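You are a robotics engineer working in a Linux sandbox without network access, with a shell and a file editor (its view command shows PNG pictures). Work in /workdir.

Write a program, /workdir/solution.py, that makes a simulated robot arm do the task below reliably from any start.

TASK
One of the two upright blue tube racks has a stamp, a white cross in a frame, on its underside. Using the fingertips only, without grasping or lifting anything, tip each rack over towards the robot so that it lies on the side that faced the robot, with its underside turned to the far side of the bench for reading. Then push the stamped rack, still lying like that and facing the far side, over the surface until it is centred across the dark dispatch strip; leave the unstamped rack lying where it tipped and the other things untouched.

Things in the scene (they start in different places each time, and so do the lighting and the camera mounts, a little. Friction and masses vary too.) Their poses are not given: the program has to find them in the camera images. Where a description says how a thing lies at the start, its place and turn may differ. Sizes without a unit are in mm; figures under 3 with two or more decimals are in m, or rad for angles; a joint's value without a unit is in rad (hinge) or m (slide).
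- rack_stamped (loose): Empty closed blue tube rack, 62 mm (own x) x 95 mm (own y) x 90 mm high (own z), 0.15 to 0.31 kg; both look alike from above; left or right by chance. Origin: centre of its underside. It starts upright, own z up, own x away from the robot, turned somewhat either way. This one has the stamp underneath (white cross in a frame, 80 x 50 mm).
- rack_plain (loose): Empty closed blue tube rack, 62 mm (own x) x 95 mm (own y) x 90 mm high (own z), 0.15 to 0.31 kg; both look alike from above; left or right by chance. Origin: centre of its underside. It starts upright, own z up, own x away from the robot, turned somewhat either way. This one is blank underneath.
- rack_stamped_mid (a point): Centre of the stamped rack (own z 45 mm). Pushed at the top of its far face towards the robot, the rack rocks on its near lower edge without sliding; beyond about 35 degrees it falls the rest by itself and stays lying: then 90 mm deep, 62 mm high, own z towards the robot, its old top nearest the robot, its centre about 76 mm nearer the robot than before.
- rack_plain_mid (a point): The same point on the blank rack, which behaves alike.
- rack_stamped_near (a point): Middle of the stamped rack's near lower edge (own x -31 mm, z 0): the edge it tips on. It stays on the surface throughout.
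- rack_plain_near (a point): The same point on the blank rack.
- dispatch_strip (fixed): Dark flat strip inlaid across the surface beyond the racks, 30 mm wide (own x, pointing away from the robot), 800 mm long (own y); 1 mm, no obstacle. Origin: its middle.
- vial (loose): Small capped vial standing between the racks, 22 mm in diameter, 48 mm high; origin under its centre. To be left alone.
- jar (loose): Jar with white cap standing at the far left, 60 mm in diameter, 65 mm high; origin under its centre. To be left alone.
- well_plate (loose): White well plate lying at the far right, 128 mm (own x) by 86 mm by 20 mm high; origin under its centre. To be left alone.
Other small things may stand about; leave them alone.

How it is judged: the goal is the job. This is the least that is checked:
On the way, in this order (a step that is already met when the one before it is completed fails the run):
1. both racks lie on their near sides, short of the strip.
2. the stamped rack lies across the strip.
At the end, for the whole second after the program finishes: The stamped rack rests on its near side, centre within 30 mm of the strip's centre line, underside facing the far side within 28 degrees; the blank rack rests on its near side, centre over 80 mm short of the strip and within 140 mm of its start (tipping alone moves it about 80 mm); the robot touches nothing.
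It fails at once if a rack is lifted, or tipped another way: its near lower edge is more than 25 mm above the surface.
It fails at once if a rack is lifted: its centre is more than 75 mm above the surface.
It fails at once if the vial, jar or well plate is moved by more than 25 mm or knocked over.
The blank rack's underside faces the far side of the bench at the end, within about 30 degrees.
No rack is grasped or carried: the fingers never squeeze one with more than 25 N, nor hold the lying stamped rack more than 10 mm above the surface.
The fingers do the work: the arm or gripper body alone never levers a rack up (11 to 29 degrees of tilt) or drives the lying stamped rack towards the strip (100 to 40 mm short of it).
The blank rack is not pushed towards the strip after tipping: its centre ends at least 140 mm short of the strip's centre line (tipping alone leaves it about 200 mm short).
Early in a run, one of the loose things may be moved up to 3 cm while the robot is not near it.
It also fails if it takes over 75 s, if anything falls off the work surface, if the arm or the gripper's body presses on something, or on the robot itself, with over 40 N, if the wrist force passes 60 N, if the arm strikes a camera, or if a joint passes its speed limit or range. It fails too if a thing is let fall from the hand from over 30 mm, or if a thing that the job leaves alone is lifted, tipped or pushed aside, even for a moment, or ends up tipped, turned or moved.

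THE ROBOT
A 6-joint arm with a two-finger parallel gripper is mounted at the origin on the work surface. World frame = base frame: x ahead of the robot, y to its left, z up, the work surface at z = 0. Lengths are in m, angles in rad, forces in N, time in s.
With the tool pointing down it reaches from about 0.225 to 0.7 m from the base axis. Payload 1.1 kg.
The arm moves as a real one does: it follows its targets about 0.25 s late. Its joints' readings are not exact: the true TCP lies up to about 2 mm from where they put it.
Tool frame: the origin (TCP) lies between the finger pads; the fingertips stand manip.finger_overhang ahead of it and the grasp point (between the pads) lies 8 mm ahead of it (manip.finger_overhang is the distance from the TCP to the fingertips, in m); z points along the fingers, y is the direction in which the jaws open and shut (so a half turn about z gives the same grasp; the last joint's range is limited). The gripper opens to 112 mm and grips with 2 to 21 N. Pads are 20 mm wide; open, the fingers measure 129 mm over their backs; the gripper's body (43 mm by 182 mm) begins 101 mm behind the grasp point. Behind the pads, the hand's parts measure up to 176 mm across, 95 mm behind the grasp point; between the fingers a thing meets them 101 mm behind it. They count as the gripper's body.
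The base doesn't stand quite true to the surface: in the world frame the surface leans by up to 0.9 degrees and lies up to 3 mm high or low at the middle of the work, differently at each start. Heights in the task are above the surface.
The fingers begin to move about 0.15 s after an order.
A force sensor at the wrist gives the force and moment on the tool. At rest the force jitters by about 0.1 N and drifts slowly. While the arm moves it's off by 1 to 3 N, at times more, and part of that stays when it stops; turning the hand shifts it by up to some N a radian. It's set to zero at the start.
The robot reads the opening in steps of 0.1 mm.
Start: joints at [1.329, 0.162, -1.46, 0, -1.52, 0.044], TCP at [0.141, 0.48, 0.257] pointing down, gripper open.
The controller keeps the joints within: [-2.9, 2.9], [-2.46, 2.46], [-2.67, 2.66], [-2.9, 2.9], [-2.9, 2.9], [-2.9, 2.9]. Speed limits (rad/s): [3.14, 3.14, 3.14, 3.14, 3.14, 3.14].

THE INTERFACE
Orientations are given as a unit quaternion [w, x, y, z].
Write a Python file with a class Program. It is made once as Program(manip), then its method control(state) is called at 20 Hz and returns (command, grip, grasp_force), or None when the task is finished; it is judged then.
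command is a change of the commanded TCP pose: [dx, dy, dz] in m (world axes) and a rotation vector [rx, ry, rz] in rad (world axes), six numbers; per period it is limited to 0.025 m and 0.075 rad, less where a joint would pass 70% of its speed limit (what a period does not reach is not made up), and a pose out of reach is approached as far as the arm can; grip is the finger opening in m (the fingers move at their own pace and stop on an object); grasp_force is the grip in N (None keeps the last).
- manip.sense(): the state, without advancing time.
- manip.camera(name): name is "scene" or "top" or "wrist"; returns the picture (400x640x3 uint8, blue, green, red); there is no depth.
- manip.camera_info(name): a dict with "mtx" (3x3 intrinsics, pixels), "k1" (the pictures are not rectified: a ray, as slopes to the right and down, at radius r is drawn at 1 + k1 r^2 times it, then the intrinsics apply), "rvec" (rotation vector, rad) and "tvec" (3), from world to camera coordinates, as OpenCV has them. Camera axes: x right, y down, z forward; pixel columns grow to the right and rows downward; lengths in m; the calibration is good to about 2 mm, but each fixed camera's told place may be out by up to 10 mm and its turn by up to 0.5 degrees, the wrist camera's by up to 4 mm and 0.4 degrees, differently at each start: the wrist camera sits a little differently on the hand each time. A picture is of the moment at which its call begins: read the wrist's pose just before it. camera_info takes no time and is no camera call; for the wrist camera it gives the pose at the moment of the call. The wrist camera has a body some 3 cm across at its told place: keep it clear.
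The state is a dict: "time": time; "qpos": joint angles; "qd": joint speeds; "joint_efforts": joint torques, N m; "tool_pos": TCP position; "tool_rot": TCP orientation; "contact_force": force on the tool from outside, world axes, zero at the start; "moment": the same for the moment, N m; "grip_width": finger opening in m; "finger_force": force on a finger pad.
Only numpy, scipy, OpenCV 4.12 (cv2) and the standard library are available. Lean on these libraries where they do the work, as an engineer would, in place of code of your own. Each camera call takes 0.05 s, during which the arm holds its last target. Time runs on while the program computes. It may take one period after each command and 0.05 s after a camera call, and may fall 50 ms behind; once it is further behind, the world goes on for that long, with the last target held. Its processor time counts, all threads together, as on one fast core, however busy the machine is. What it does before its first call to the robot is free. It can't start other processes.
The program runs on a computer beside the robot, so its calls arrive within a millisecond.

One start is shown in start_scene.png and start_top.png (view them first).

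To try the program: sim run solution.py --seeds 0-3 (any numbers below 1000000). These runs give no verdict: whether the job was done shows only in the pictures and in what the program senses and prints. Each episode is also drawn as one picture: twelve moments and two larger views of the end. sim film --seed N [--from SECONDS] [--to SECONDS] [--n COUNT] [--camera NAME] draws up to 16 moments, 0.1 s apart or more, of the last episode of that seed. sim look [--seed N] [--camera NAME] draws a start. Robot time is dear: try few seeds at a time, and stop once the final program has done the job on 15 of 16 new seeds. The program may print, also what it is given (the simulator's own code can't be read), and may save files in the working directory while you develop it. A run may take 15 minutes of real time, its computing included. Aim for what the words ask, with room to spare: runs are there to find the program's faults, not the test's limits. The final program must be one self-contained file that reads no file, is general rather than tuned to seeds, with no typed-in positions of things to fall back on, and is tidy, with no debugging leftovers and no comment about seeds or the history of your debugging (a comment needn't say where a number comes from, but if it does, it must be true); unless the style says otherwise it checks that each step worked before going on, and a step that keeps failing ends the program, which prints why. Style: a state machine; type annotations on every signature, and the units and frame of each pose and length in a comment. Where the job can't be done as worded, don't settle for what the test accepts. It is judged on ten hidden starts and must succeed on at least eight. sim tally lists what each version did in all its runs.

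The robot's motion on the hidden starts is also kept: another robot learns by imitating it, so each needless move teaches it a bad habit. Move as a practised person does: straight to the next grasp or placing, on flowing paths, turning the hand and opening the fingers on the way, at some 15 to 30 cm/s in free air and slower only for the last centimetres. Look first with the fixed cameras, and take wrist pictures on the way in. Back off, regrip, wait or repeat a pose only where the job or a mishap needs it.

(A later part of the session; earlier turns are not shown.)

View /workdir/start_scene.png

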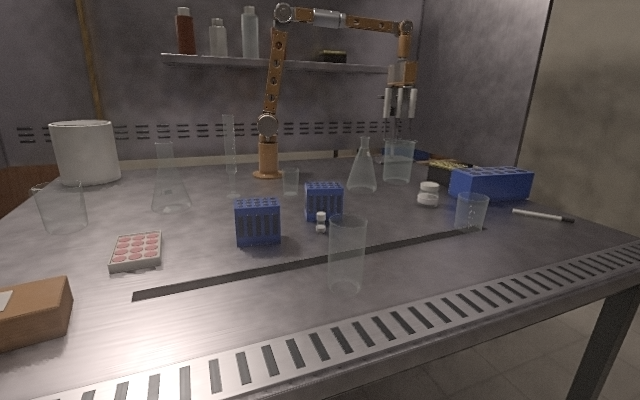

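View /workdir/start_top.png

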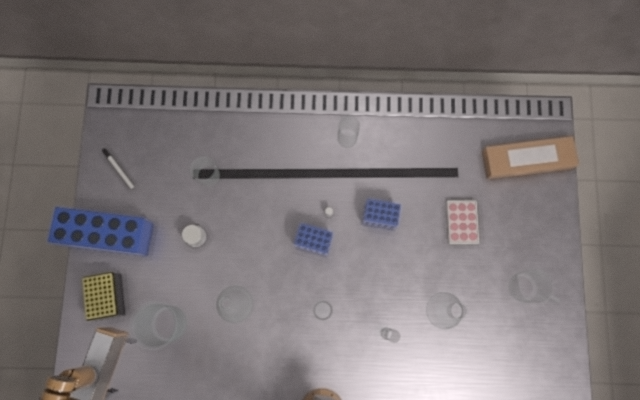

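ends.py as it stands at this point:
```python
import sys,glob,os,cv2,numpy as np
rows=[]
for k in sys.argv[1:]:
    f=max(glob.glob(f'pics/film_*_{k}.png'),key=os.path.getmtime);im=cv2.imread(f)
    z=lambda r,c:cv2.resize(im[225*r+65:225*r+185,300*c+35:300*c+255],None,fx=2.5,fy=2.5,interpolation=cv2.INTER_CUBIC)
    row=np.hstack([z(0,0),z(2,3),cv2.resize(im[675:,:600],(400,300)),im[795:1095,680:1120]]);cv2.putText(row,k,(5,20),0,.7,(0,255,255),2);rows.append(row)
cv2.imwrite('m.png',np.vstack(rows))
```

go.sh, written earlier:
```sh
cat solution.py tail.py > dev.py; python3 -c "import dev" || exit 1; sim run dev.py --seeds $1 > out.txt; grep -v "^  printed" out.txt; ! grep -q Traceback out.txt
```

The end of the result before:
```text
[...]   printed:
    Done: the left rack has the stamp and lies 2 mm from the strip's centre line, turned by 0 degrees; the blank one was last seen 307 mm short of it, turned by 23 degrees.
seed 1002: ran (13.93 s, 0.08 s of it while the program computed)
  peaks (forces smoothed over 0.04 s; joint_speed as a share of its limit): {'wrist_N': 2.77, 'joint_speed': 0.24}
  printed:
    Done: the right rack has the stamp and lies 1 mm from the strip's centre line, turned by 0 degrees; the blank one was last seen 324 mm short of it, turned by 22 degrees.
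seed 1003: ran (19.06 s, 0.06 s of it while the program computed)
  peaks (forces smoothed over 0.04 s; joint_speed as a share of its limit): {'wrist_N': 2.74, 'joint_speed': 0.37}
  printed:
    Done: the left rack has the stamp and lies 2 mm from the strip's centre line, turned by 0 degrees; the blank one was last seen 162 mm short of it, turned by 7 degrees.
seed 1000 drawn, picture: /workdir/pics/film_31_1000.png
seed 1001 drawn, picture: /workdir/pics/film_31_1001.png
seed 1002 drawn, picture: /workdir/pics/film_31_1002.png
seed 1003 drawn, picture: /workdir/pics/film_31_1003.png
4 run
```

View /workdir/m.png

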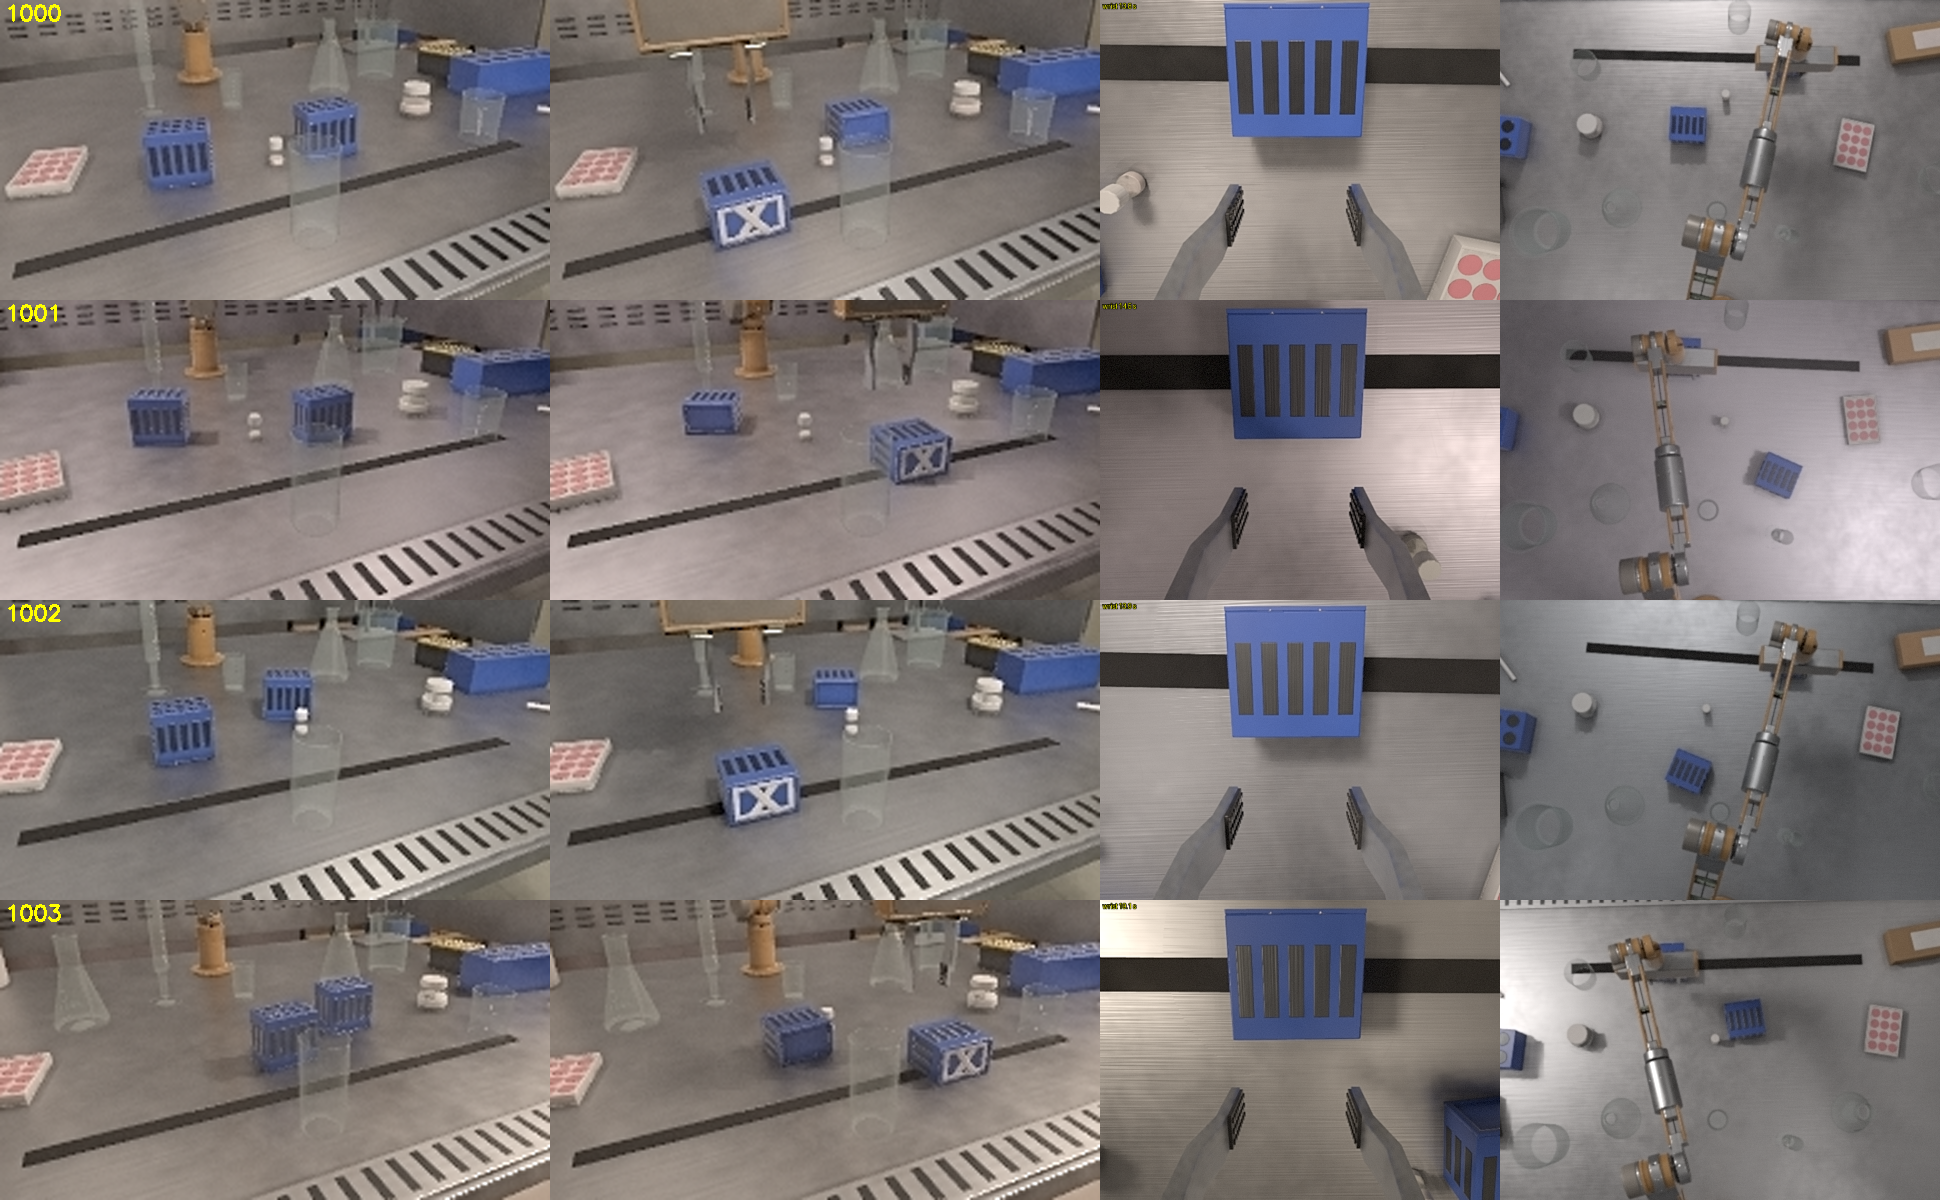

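```bash
cd /workdir; sim film --seed 1003 --from 5 --to 14 --n 16 --camera wrist; cp $(ls -t pics/part_1003* | head -1) m2.png; sim look --seed 1003 --camera top; python3 - <<'E'
import cv2,glob,os,numpy as np
a=cv2.imread(max(glob.glob('pics/look*'),key=os.path.getmtime));b=cv2.imread('pics/film_31_1003.png')[675:,600:]
print(a.shape,b.shape)
E
sim run solution.py --seeds 1004-1009 | grep -v -E "drawn|printed:"; python3 ends.py 1004 1005 1006 1007 1008 1009
```

View /workdir/m2.png

View /workdir/m.png

```text
picture: /workdir/pics/part_1_1003.png
picture: /workdir/pics/look_56.png
(400, 640, 3) (450, 600, 3)
seed 1004: ran (15.5 s)
  peaks (forces smoothed over 0.04 s; joint_speed as a share of its limit): {'wrist_N': 4.04, 'joint_speed': 0.2}
    Done: the left rack has the stamp and lies 2 mm from the strip's centre line, turned by 0 degrees; the blank one was last seen 172 mm short of it, turned by 2 degrees.
seed 1005: ran (14.0 s)
  peaks (forces smoothed over 0.04 s; joint_speed as a share of its limit): {'wrist_N': 4.04, 'joint_speed': 0.29}
    Done: the left rack has the stamp and lies 1 mm from the strip's centre line, turned by 0 degrees; the blank one was last seen 270 mm short of it, turned by 1 degrees.
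seed 1006: ran (14.05 s)
  peaks (forces smoothed over 0.04 s; joint_speed as a share of its limit): {'wrist_N': 2.13, 'joint_speed': 0.16}
    Done: the right rack has the stamp and lies 5 mm from the strip's centre line, turned by 0 degrees; the blank one was last seen 187 mm short of it, turned by 5 degrees.
seed 1007: ran (13.85 s, 0.05 s of it while the program computed)
  peaks (forces smoothed over 0.04 s; joint_speed as a share of its limit): {'wrist_N': 3.22, 'joint_speed': 0.2}
    Done: the right rack has the stamp and lies 10 mm from the strip's centre line, turned by 0 degrees; the blank one was last seen 197 mm short of it, turned by 14 degrees.
seed 1008: ran (18.23 s, 0.08 s of it while the program computed)
  peaks (forces smoothed over 0.04 s; joint_speed as a share of its limit): {'wrist_N': 2.58, 'joint_speed': 0.4}
    Done: the right rack has the stamp and lies 2 mm from the strip's centre line, turned by 0 degrees; the blank one was last seen 200 mm short of it, turned by 18 degrees.
seed 1009: ran (18.26 s, 0.06 s of it while the program computed)
  peaks (forces smoothed over 0.04 s; joint_speed as a share of its limit): {'wrist_N': 5.21, 'joint_speed': 0.37}
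    Done: the left rack has the stamp and lies 3 mm from the strip's centre line, turned by 0 degrees; the blank one was last seen 239 mm short of it, turned by 3 degrees.
6 run
ls: cannot access 'pics/part_1003*': No such file or directory
cp: missing destination file operand after 'm2.png'
Try 'cp --help' for more information.
```

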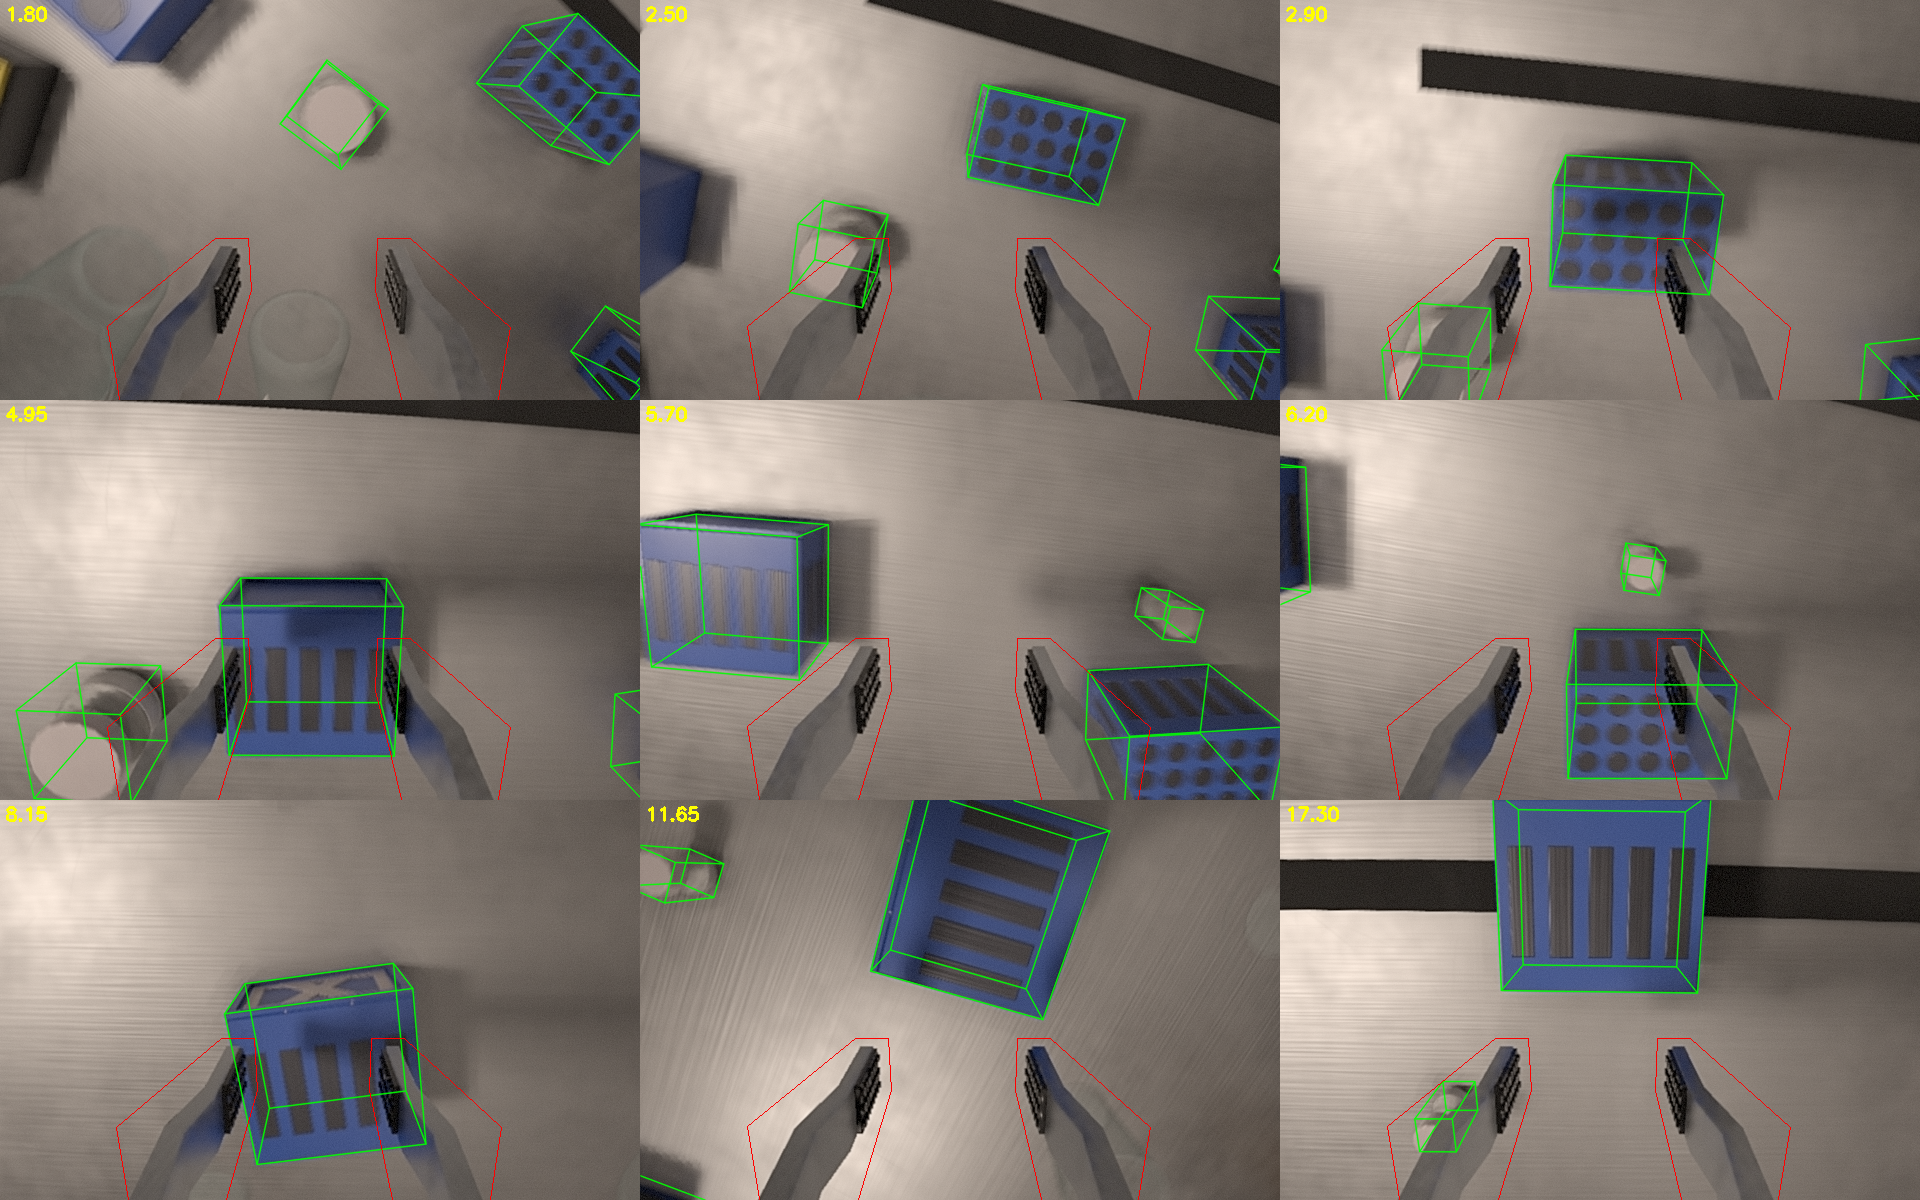

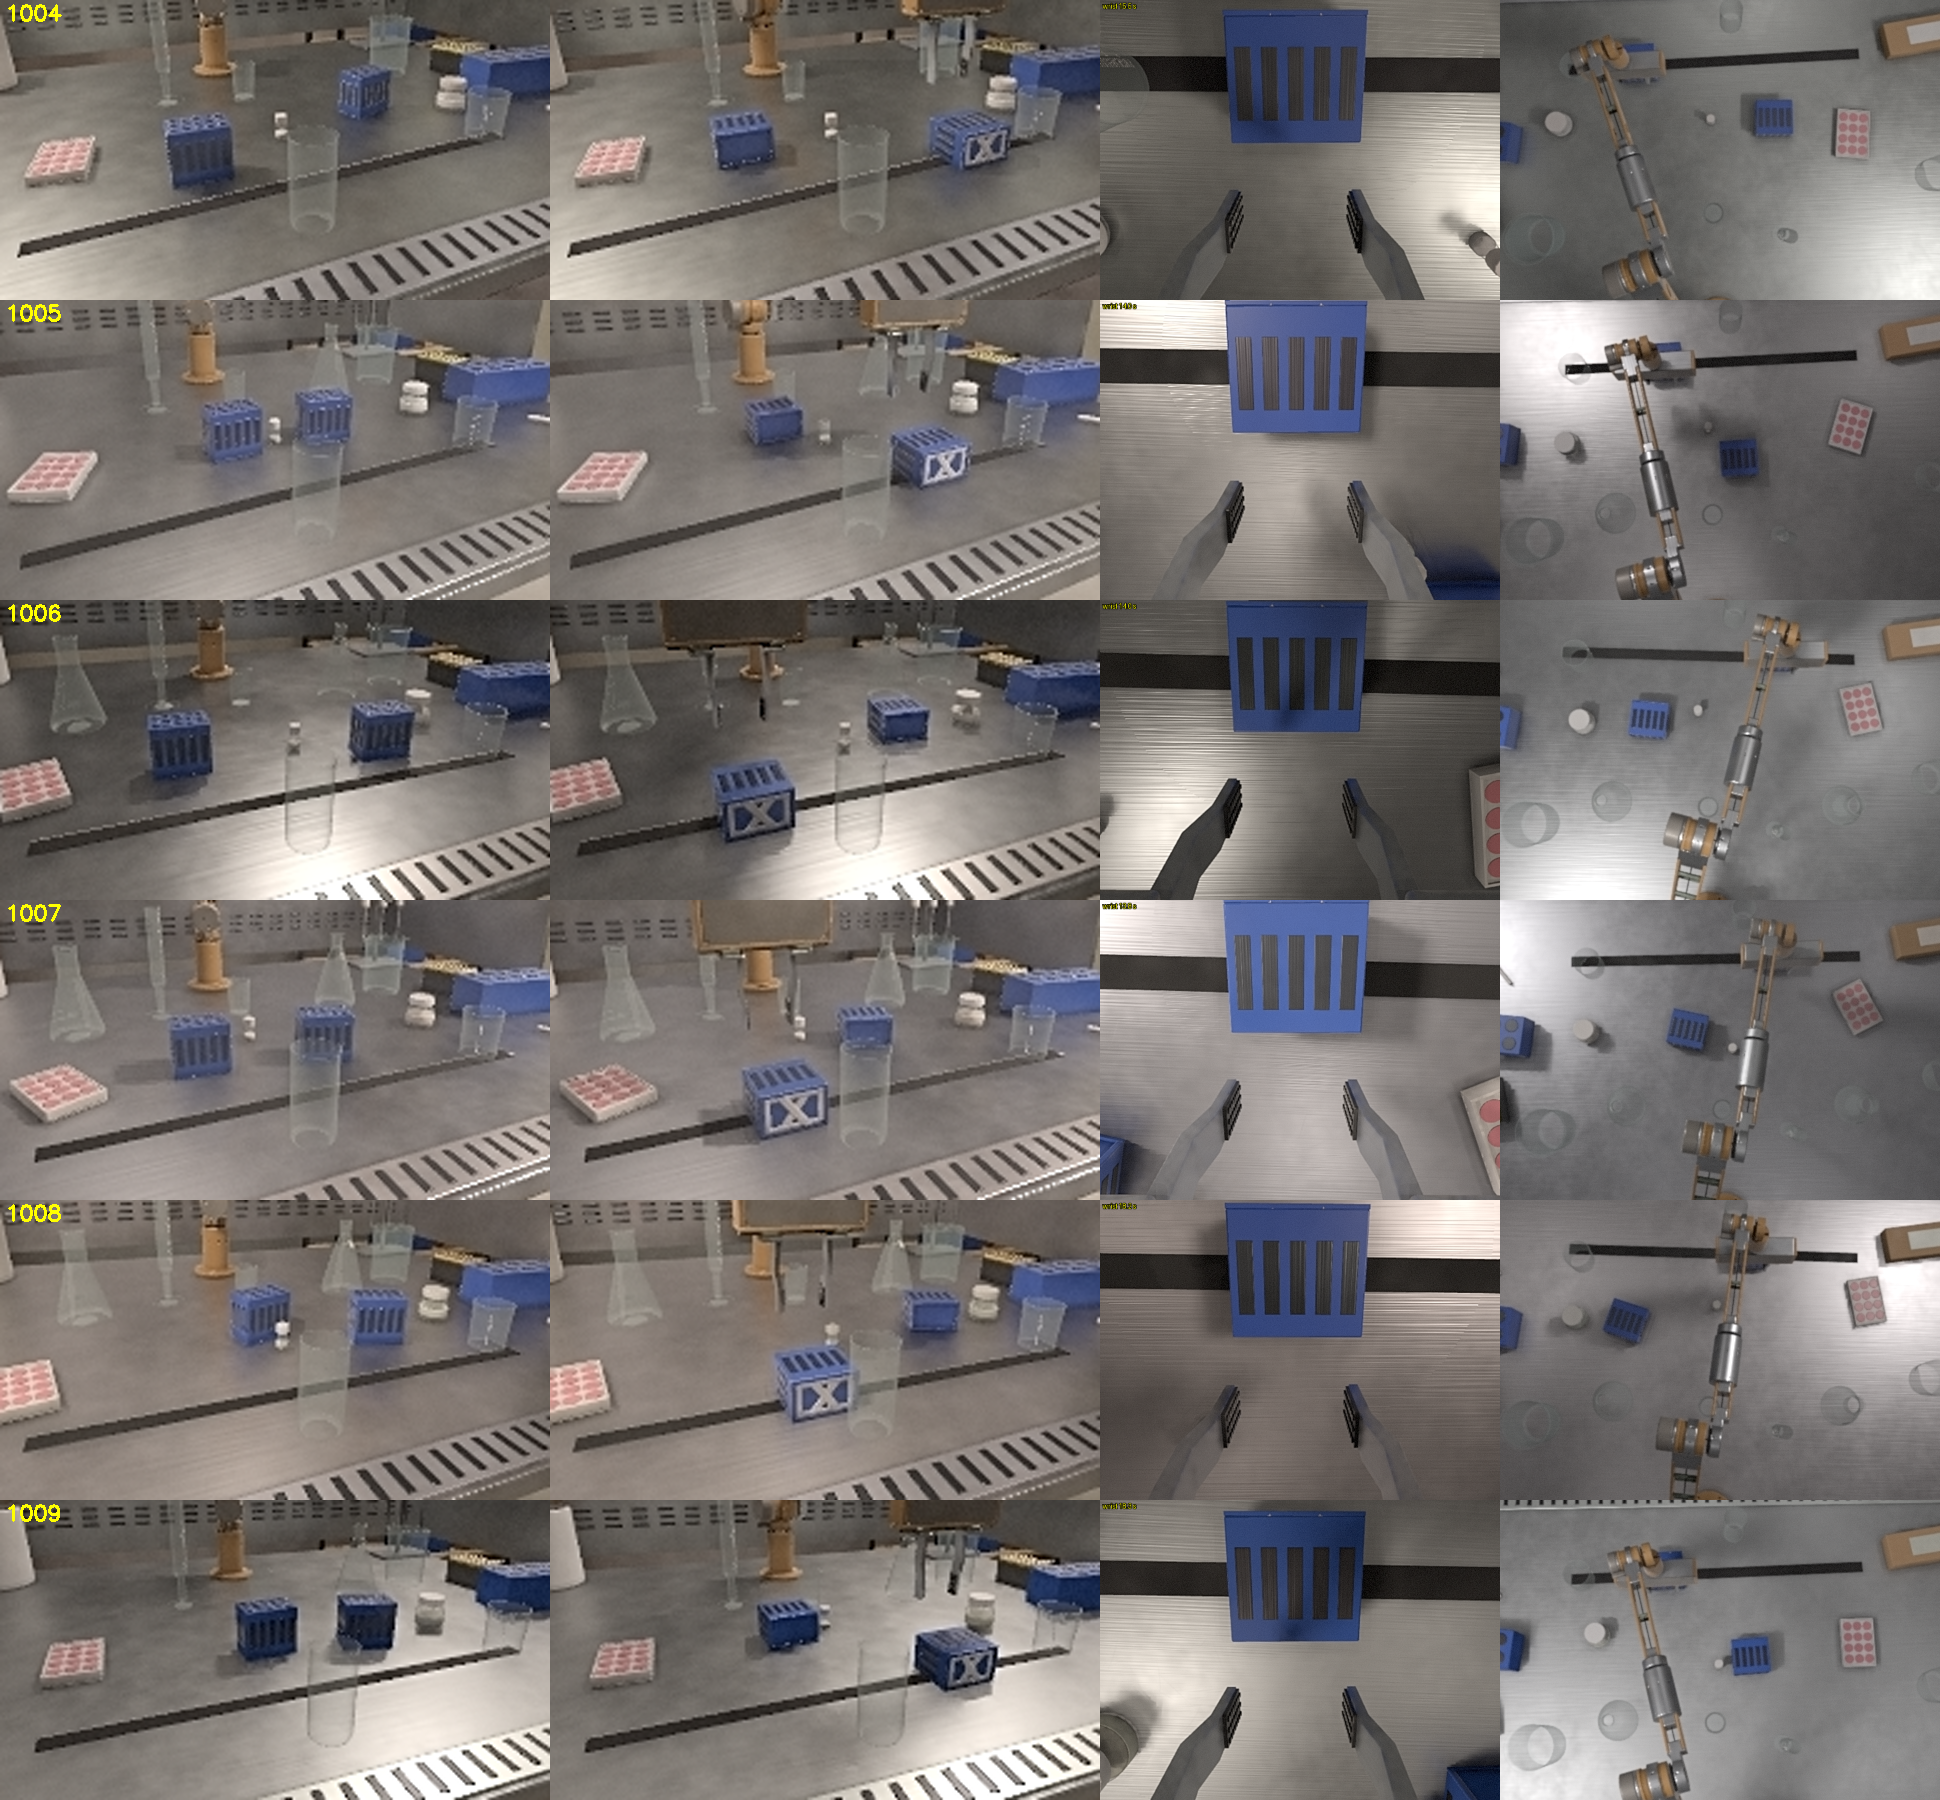

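```bash
cd /workdir; sim run solution.py --seeds 1010-1015 | grep -v -E "drawn|printed:"; python3 ends.py 1010 1011 1012 1013 1014 1015; for k in 1003 1009; do sim film --seed $k --from 0 --to 18.2 --n 2 --camera top; done; python3 -c "
import cv2,glob,os,numpy as np
f=sorted(glob.glob('pics/part*'),key=os.path.getmtime)[-2:];im=[cv2.imread(x) for x in f];print([i.shape for i in im])
cv2.imwrite('m2.png',cv2.resize(np.vstack([i[:,:i.shape[1]] for i in im]),None,fx=1.6,fy=1.6,interpolation=cv2.INTER_CUBIC))"
```

View /workdir/m.png

View /workdir/pics/part_1_1003.png

View /workdir/m2.png

```text
seed 1010: ran (17.35 s)
  peaks (forces smoothed over 0.04 s; joint_speed as a share of its limit): {'wrist_N': 2.26, 'joint_speed': 0.36}
    Done: the right rack has the stamp and lies 0 mm from the strip's centre line, turned by 0 degrees; the blank one was last seen 170 mm short of it, turned by 15 degrees.
seed 1011: ran (13.86 s, 0.06 s of it while the program computed)
  peaks (forces smoothed over 0.04 s; joint_speed as a share of its limit): {'wrist_N': 3.78, 'joint_speed': 0.24}
    Done: the right rack has the stamp and lies 1 mm from the strip's centre line, turned by 0 degrees; the blank one was last seen 310 mm short of it, turned by 13 degrees.
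seed 1012: ran (14.67 s, 0.07 s of it while the program computed)
  peaks (forces smoothed over 0.04 s; joint_speed as a share of its limit): {'wrist_N': 4.22, 'joint_speed': 0.21}
    Done: the left rack has the stamp and lies 6 mm from the strip's centre line, turned by 1 degrees; the blank one was last seen 185 mm short of it, turned by 3 degrees.
seed 1013: ran (14.01 s, 0.06 s of it while the program computed)
  peaks (forces smoothed over 0.04 s; joint_speed as a share of its limit): {'wrist_N': 5.94, 'joint_speed': 0.25}
    Done: the left rack has the stamp and lies 3 mm from the strip's centre line, turned by 0 degrees; the blank one was last seen 304 mm short of it, turned by 12 degrees.
seed 1014: ran (14.0 s, 0.05 s of it while the program computed)
  peaks (forces smoothed over 0.04 s; joint_speed as a share of its limit): {'wrist_N': 2.75, 'joint_speed': 0.18}
    Done: the right rack has the stamp and lies 3 mm from the strip's centre line, turned by 0 degrees; the blank one was last seen 243 mm short of it, turned by 21 degrees.
seed 1015: ran (14.45 s, 0.05 s of it while the program computed)
  peaks (forces smoothed over 0.04 s; joint_speed as a share of its limit): {'wrist_N': 2.54, 'joint_speed': 0.2}
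    Done: the right rack has the stamp and lies 3 mm from the strip's centre line, turned by 0 degrees; the blank one was last seen 309 mm short of it, turned by 20 degrees.
6 run
picture: /workdir/pics/part_2_1003.png
picture: /workdir/pics/part_3_1009.png
[(450, 1200, 3), (450, 1200, 3)]
```

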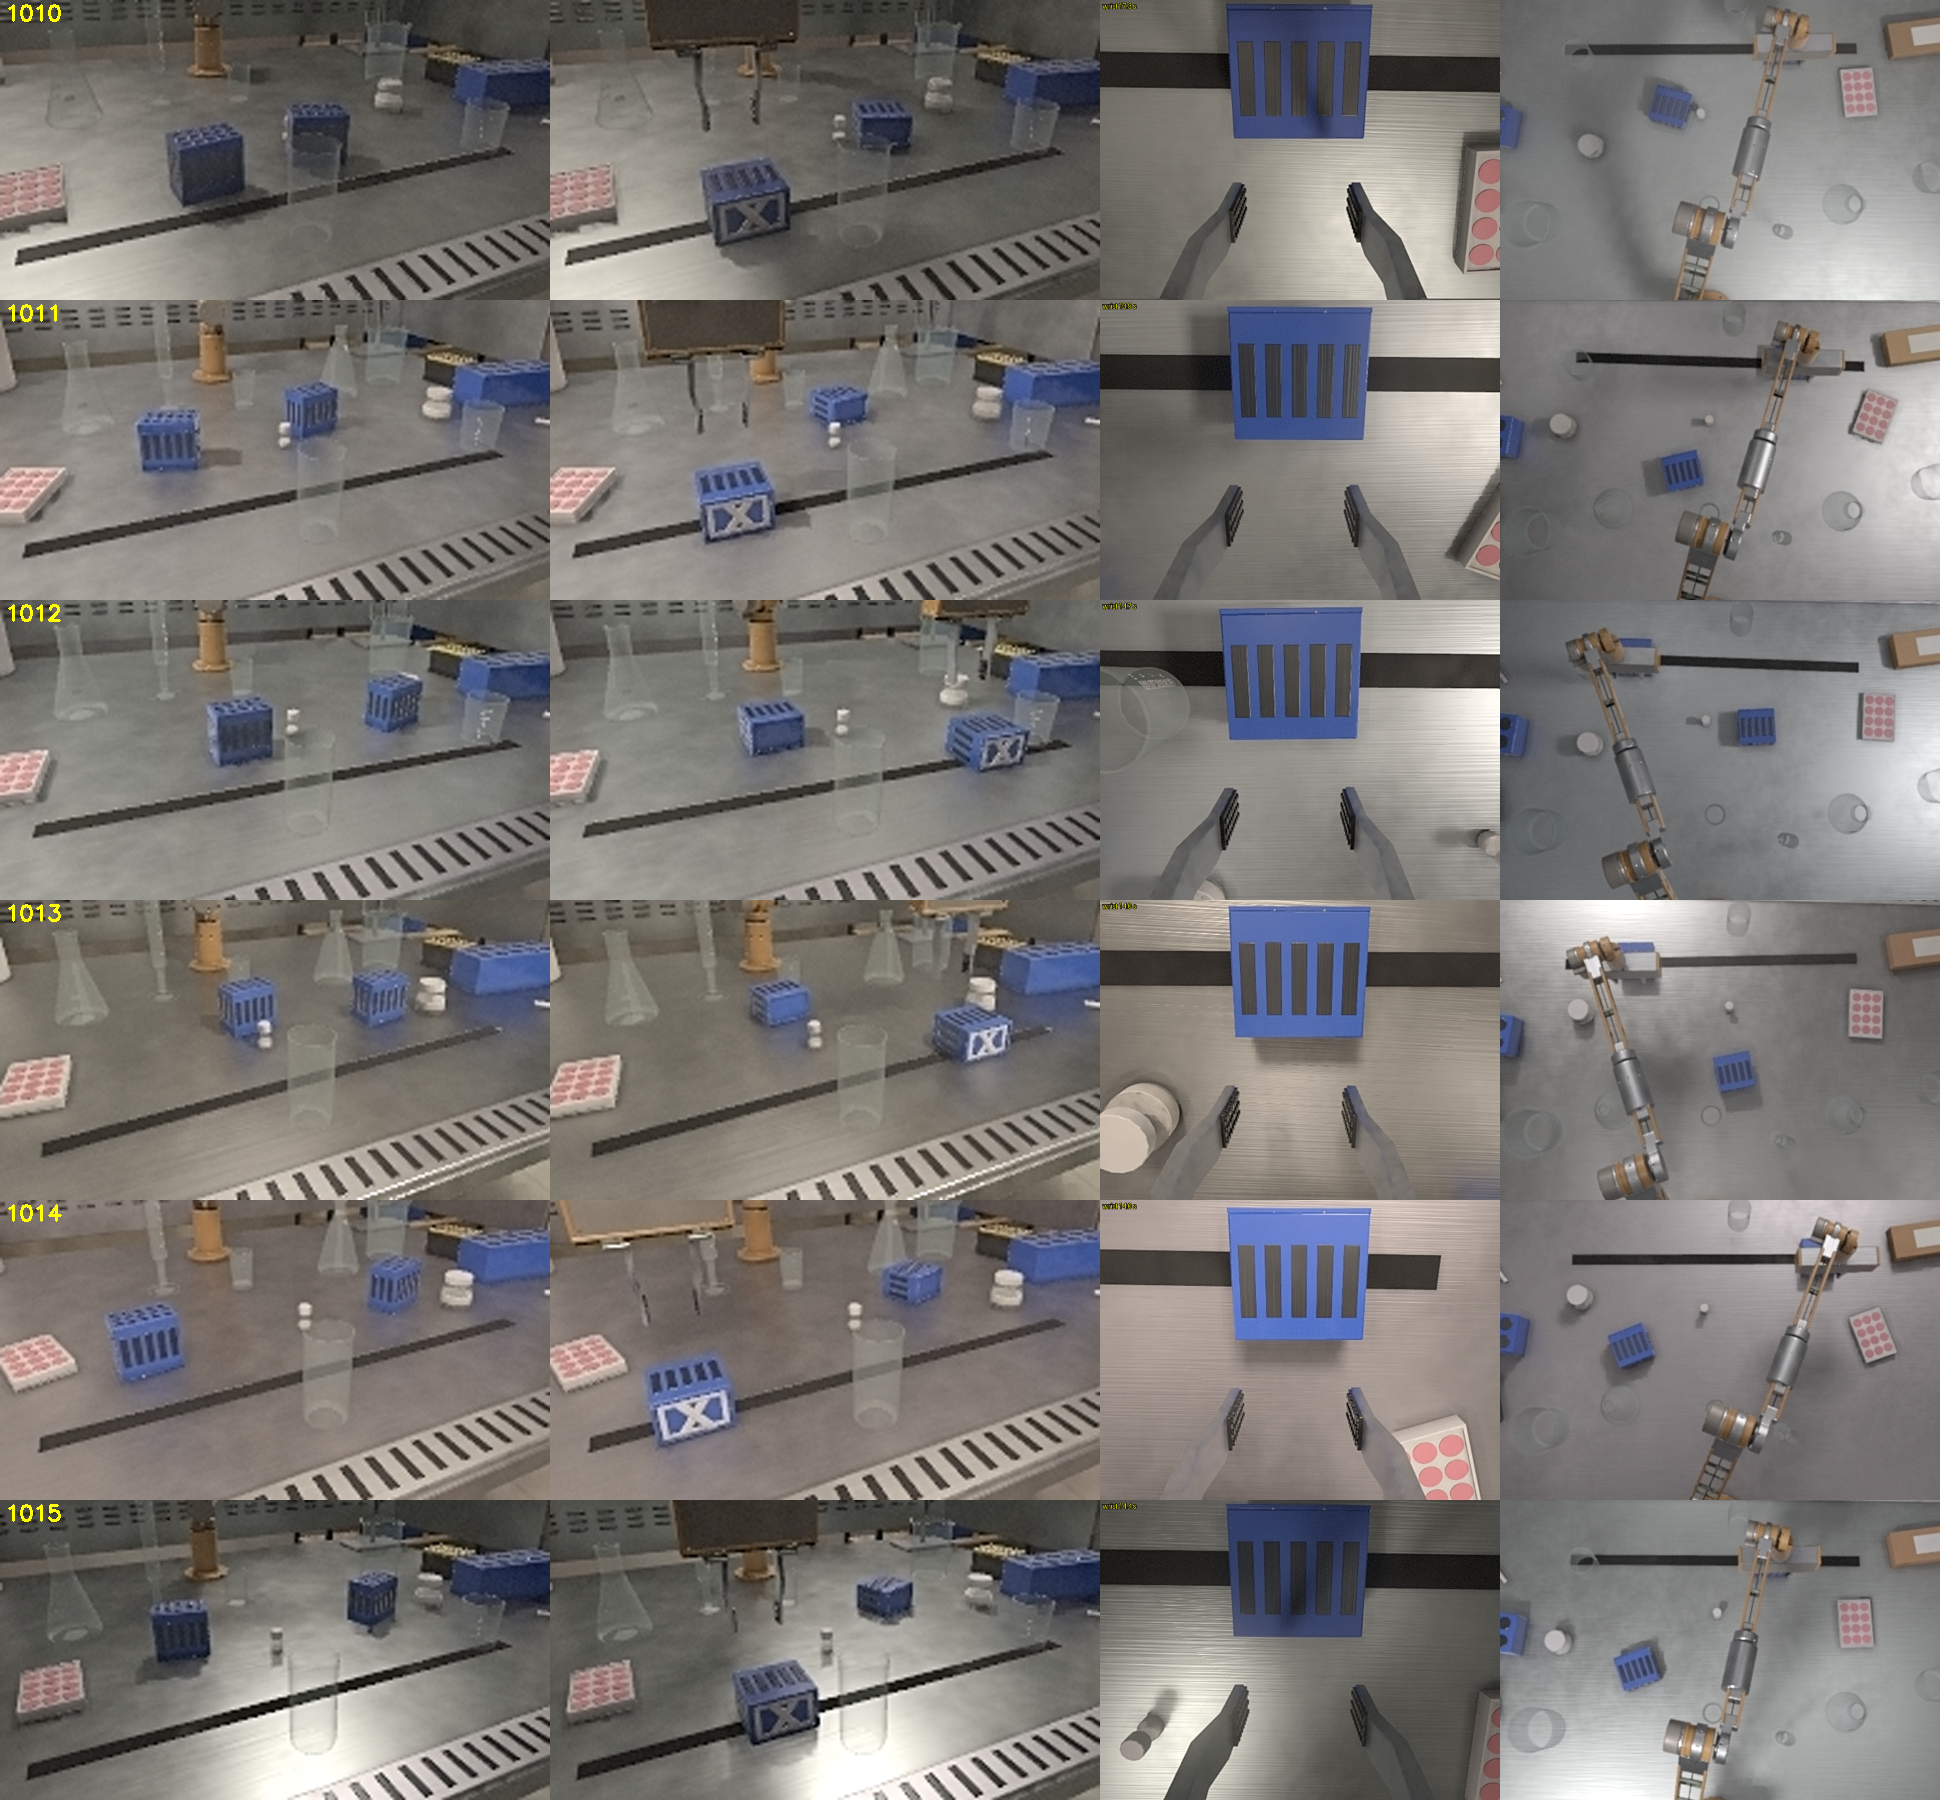

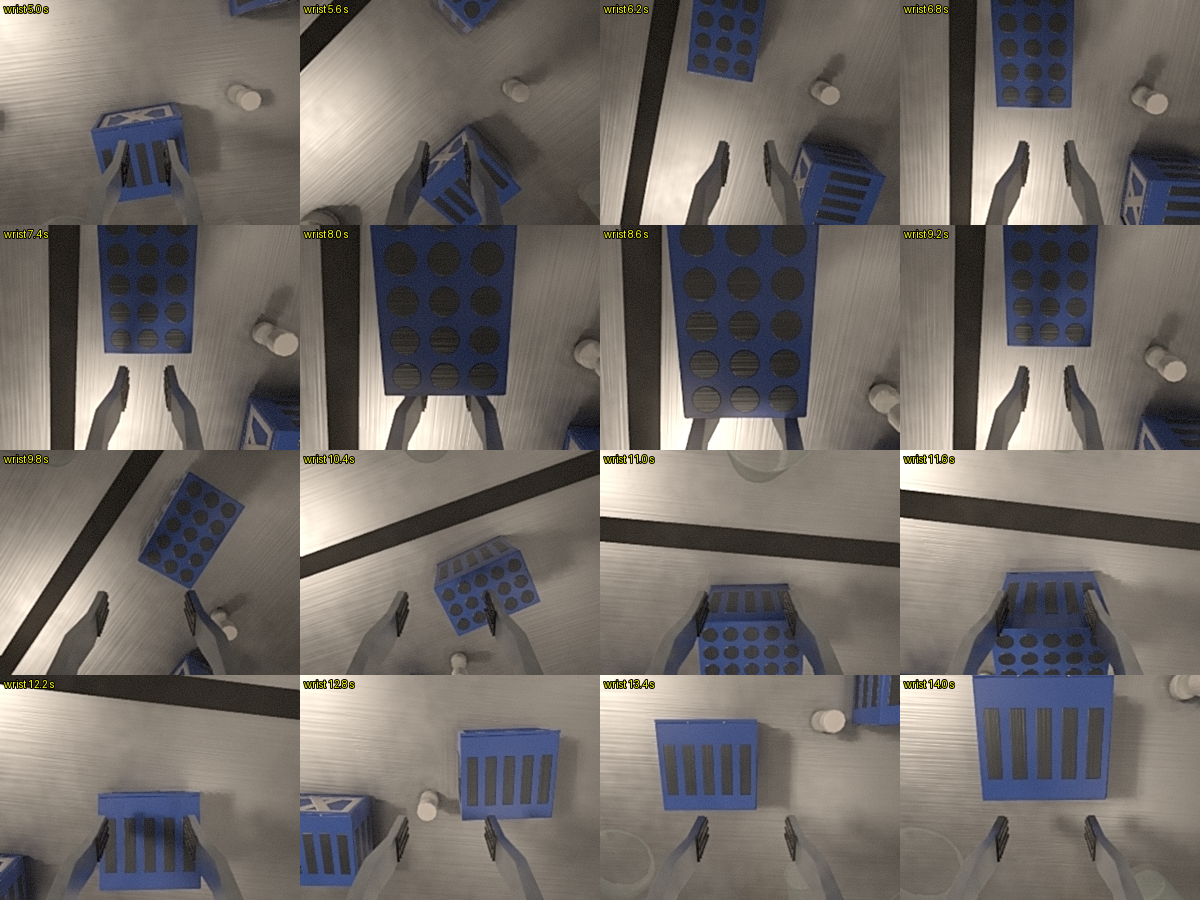

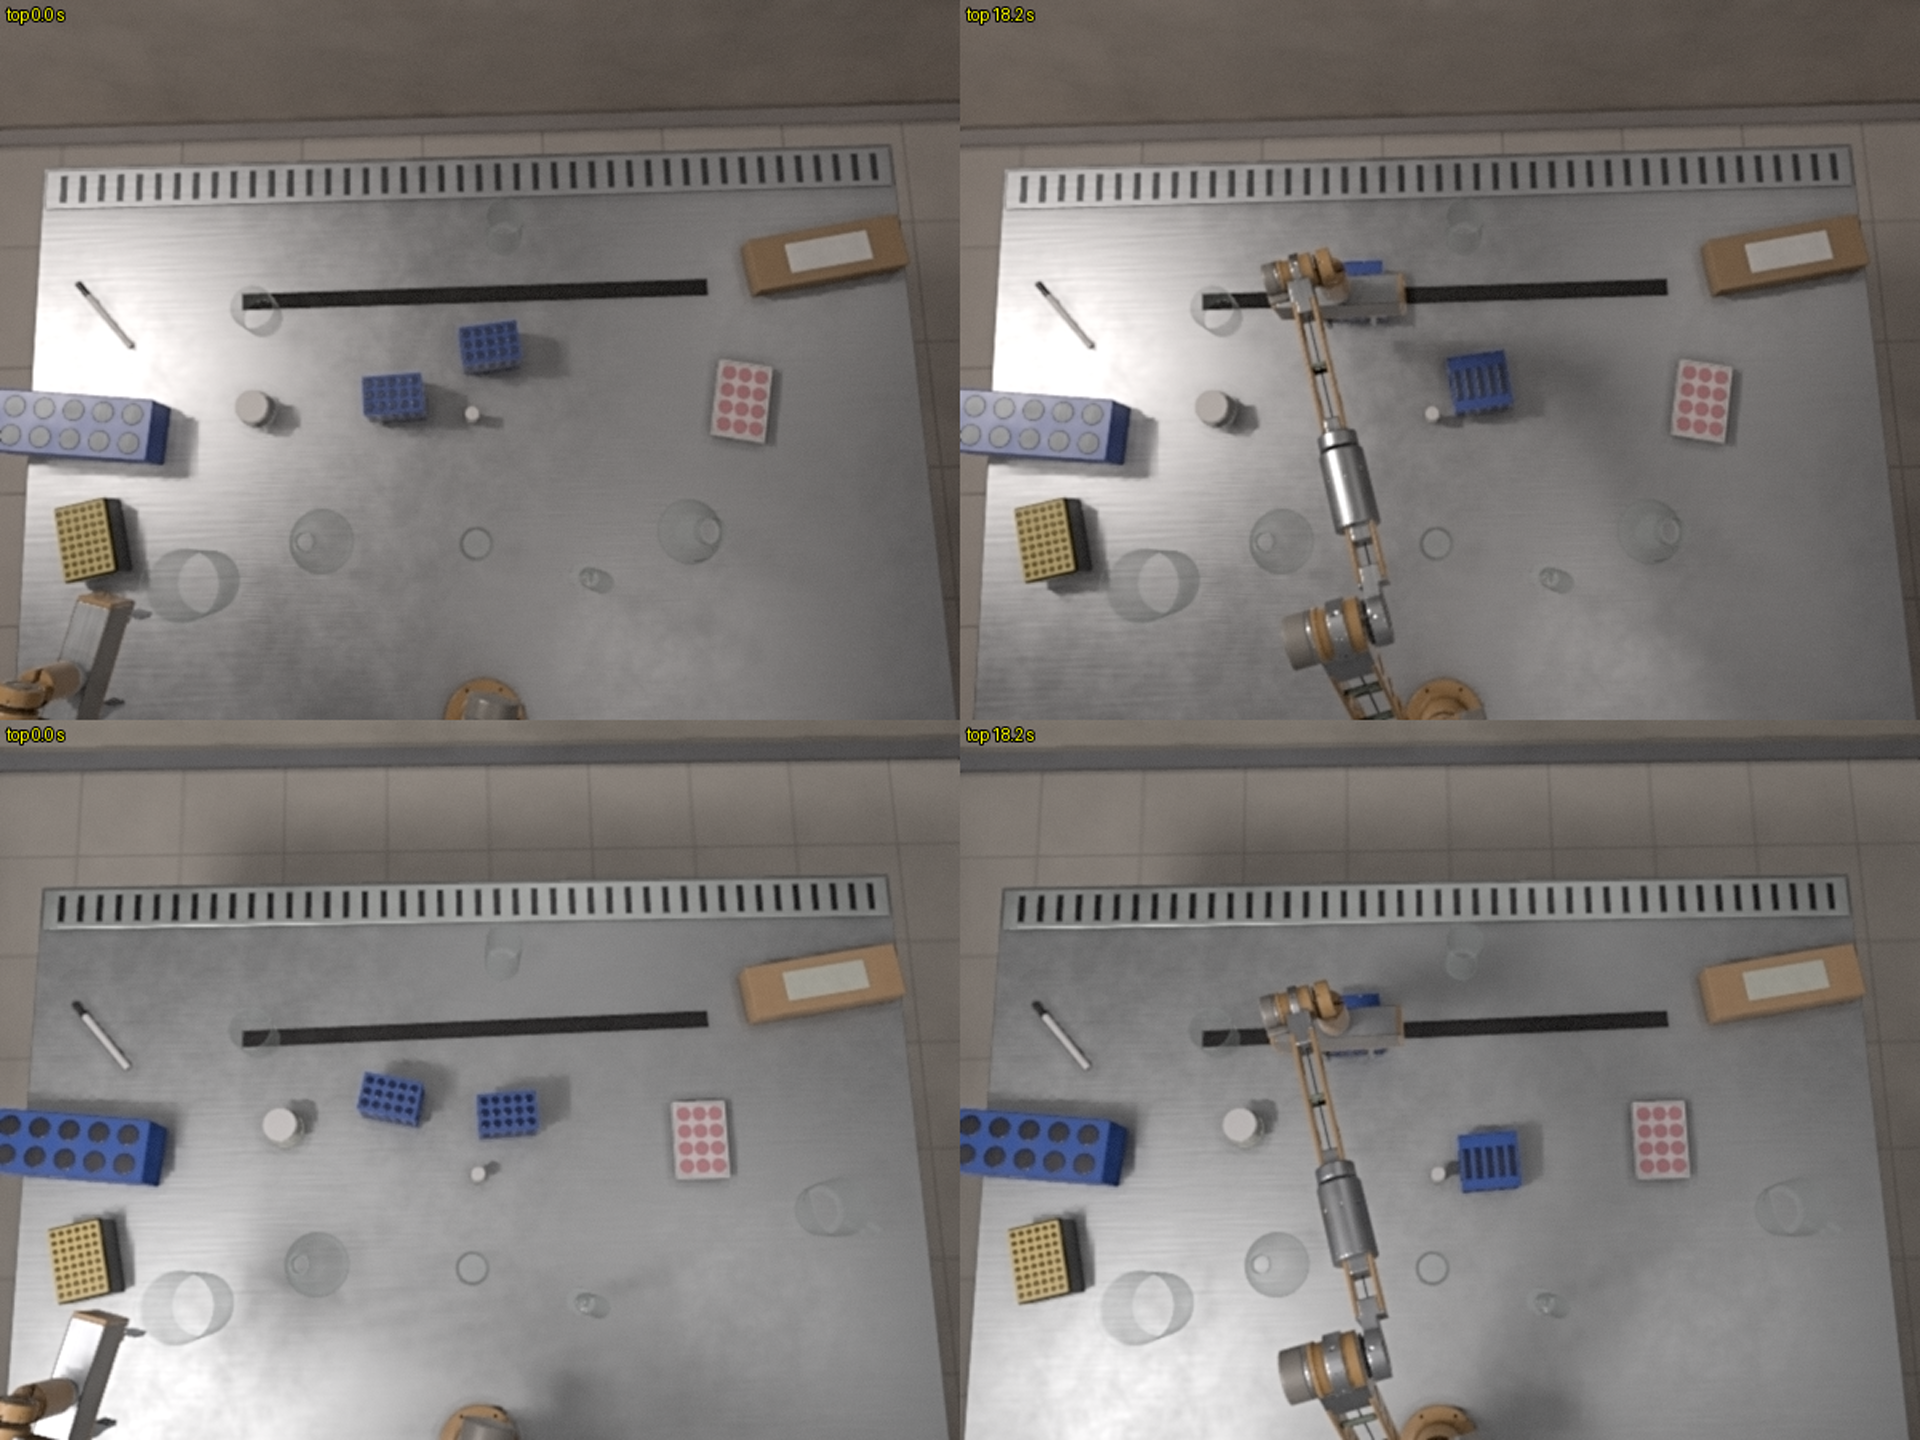

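```bash
cd /workdir; python3 - <<'E'
import ast,re
s=open('solution.py').read();t=ast.parse(s)
print('unannotated:',[f.name for f in ast.walk(t) if isinstance(f,ast.FunctionDef) and (f.returns is None or any(a.annotation is None and a.arg!='self' for a in f.args.args))])
print('suspect:',re.findall(r'seed|debug|open\(|imwrite|pickle',s),len(s.splitlines()),'lines')
E
python3 -m pyflakes solution.py; sim tally | tail -30; mkdir -p scratch; mv t[0-9]*.py part?.py dev.py tail.py probe.py fly.* u.py show.py trace.py diffs.py ends.py go.sh out.txt W.pkl m.png m2.png d runs tops scratch/; ls
```

```text
unannotated: []
suspect: [] 1185 lines
version 1, probe.py: 8 runs, on seeds 0-7; peak wrist force 0 N, highest fall 0 mm, largest shift of a thing to be left alone 0 mm
version 2, fly.py: 1 runs, on seeds 0; peak wrist force 1 N, highest fall 0 mm, largest shift of a thing to be left alone 0 mm
version 3, dev.py: 1 runs, on seeds 0; peak wrist force 4 N, highest fall 2 mm, largest shift of a thing to be left alone 0 mm
version 4, dev.py: 2 runs, on seeds 0-1; peak wrist force 4 N, highest fall 2 mm, largest shift of a thing to be left alone 0 mm
version 5, dev.py: 3 runs, on seeds 27,32,37; peak wrist force 6 N, highest fall 2 mm, largest shift of a thing to be left alone 0 mm
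version 6, dev.py: 6 runs, on seeds 11,16,18,25,31,44; peak wrist force 0 N, highest fall 0 mm, largest shift of a thing to be left alone 0 mm
version 7, dev.py: 6 runs, on seeds 11,16,18,25,31,44; peak wrist force 5 N, highest fall 2 mm, largest shift of a thing to be left alone 0 mm
version 8, solution.py as it stands: 16 runs, on seeds 1000-1015; peak wrist force 6 N, highest fall 3 mm, largest shift of a thing to be left alone 0 mm
pics
scratch
solution.py
start_scene.png
start_top.png
```

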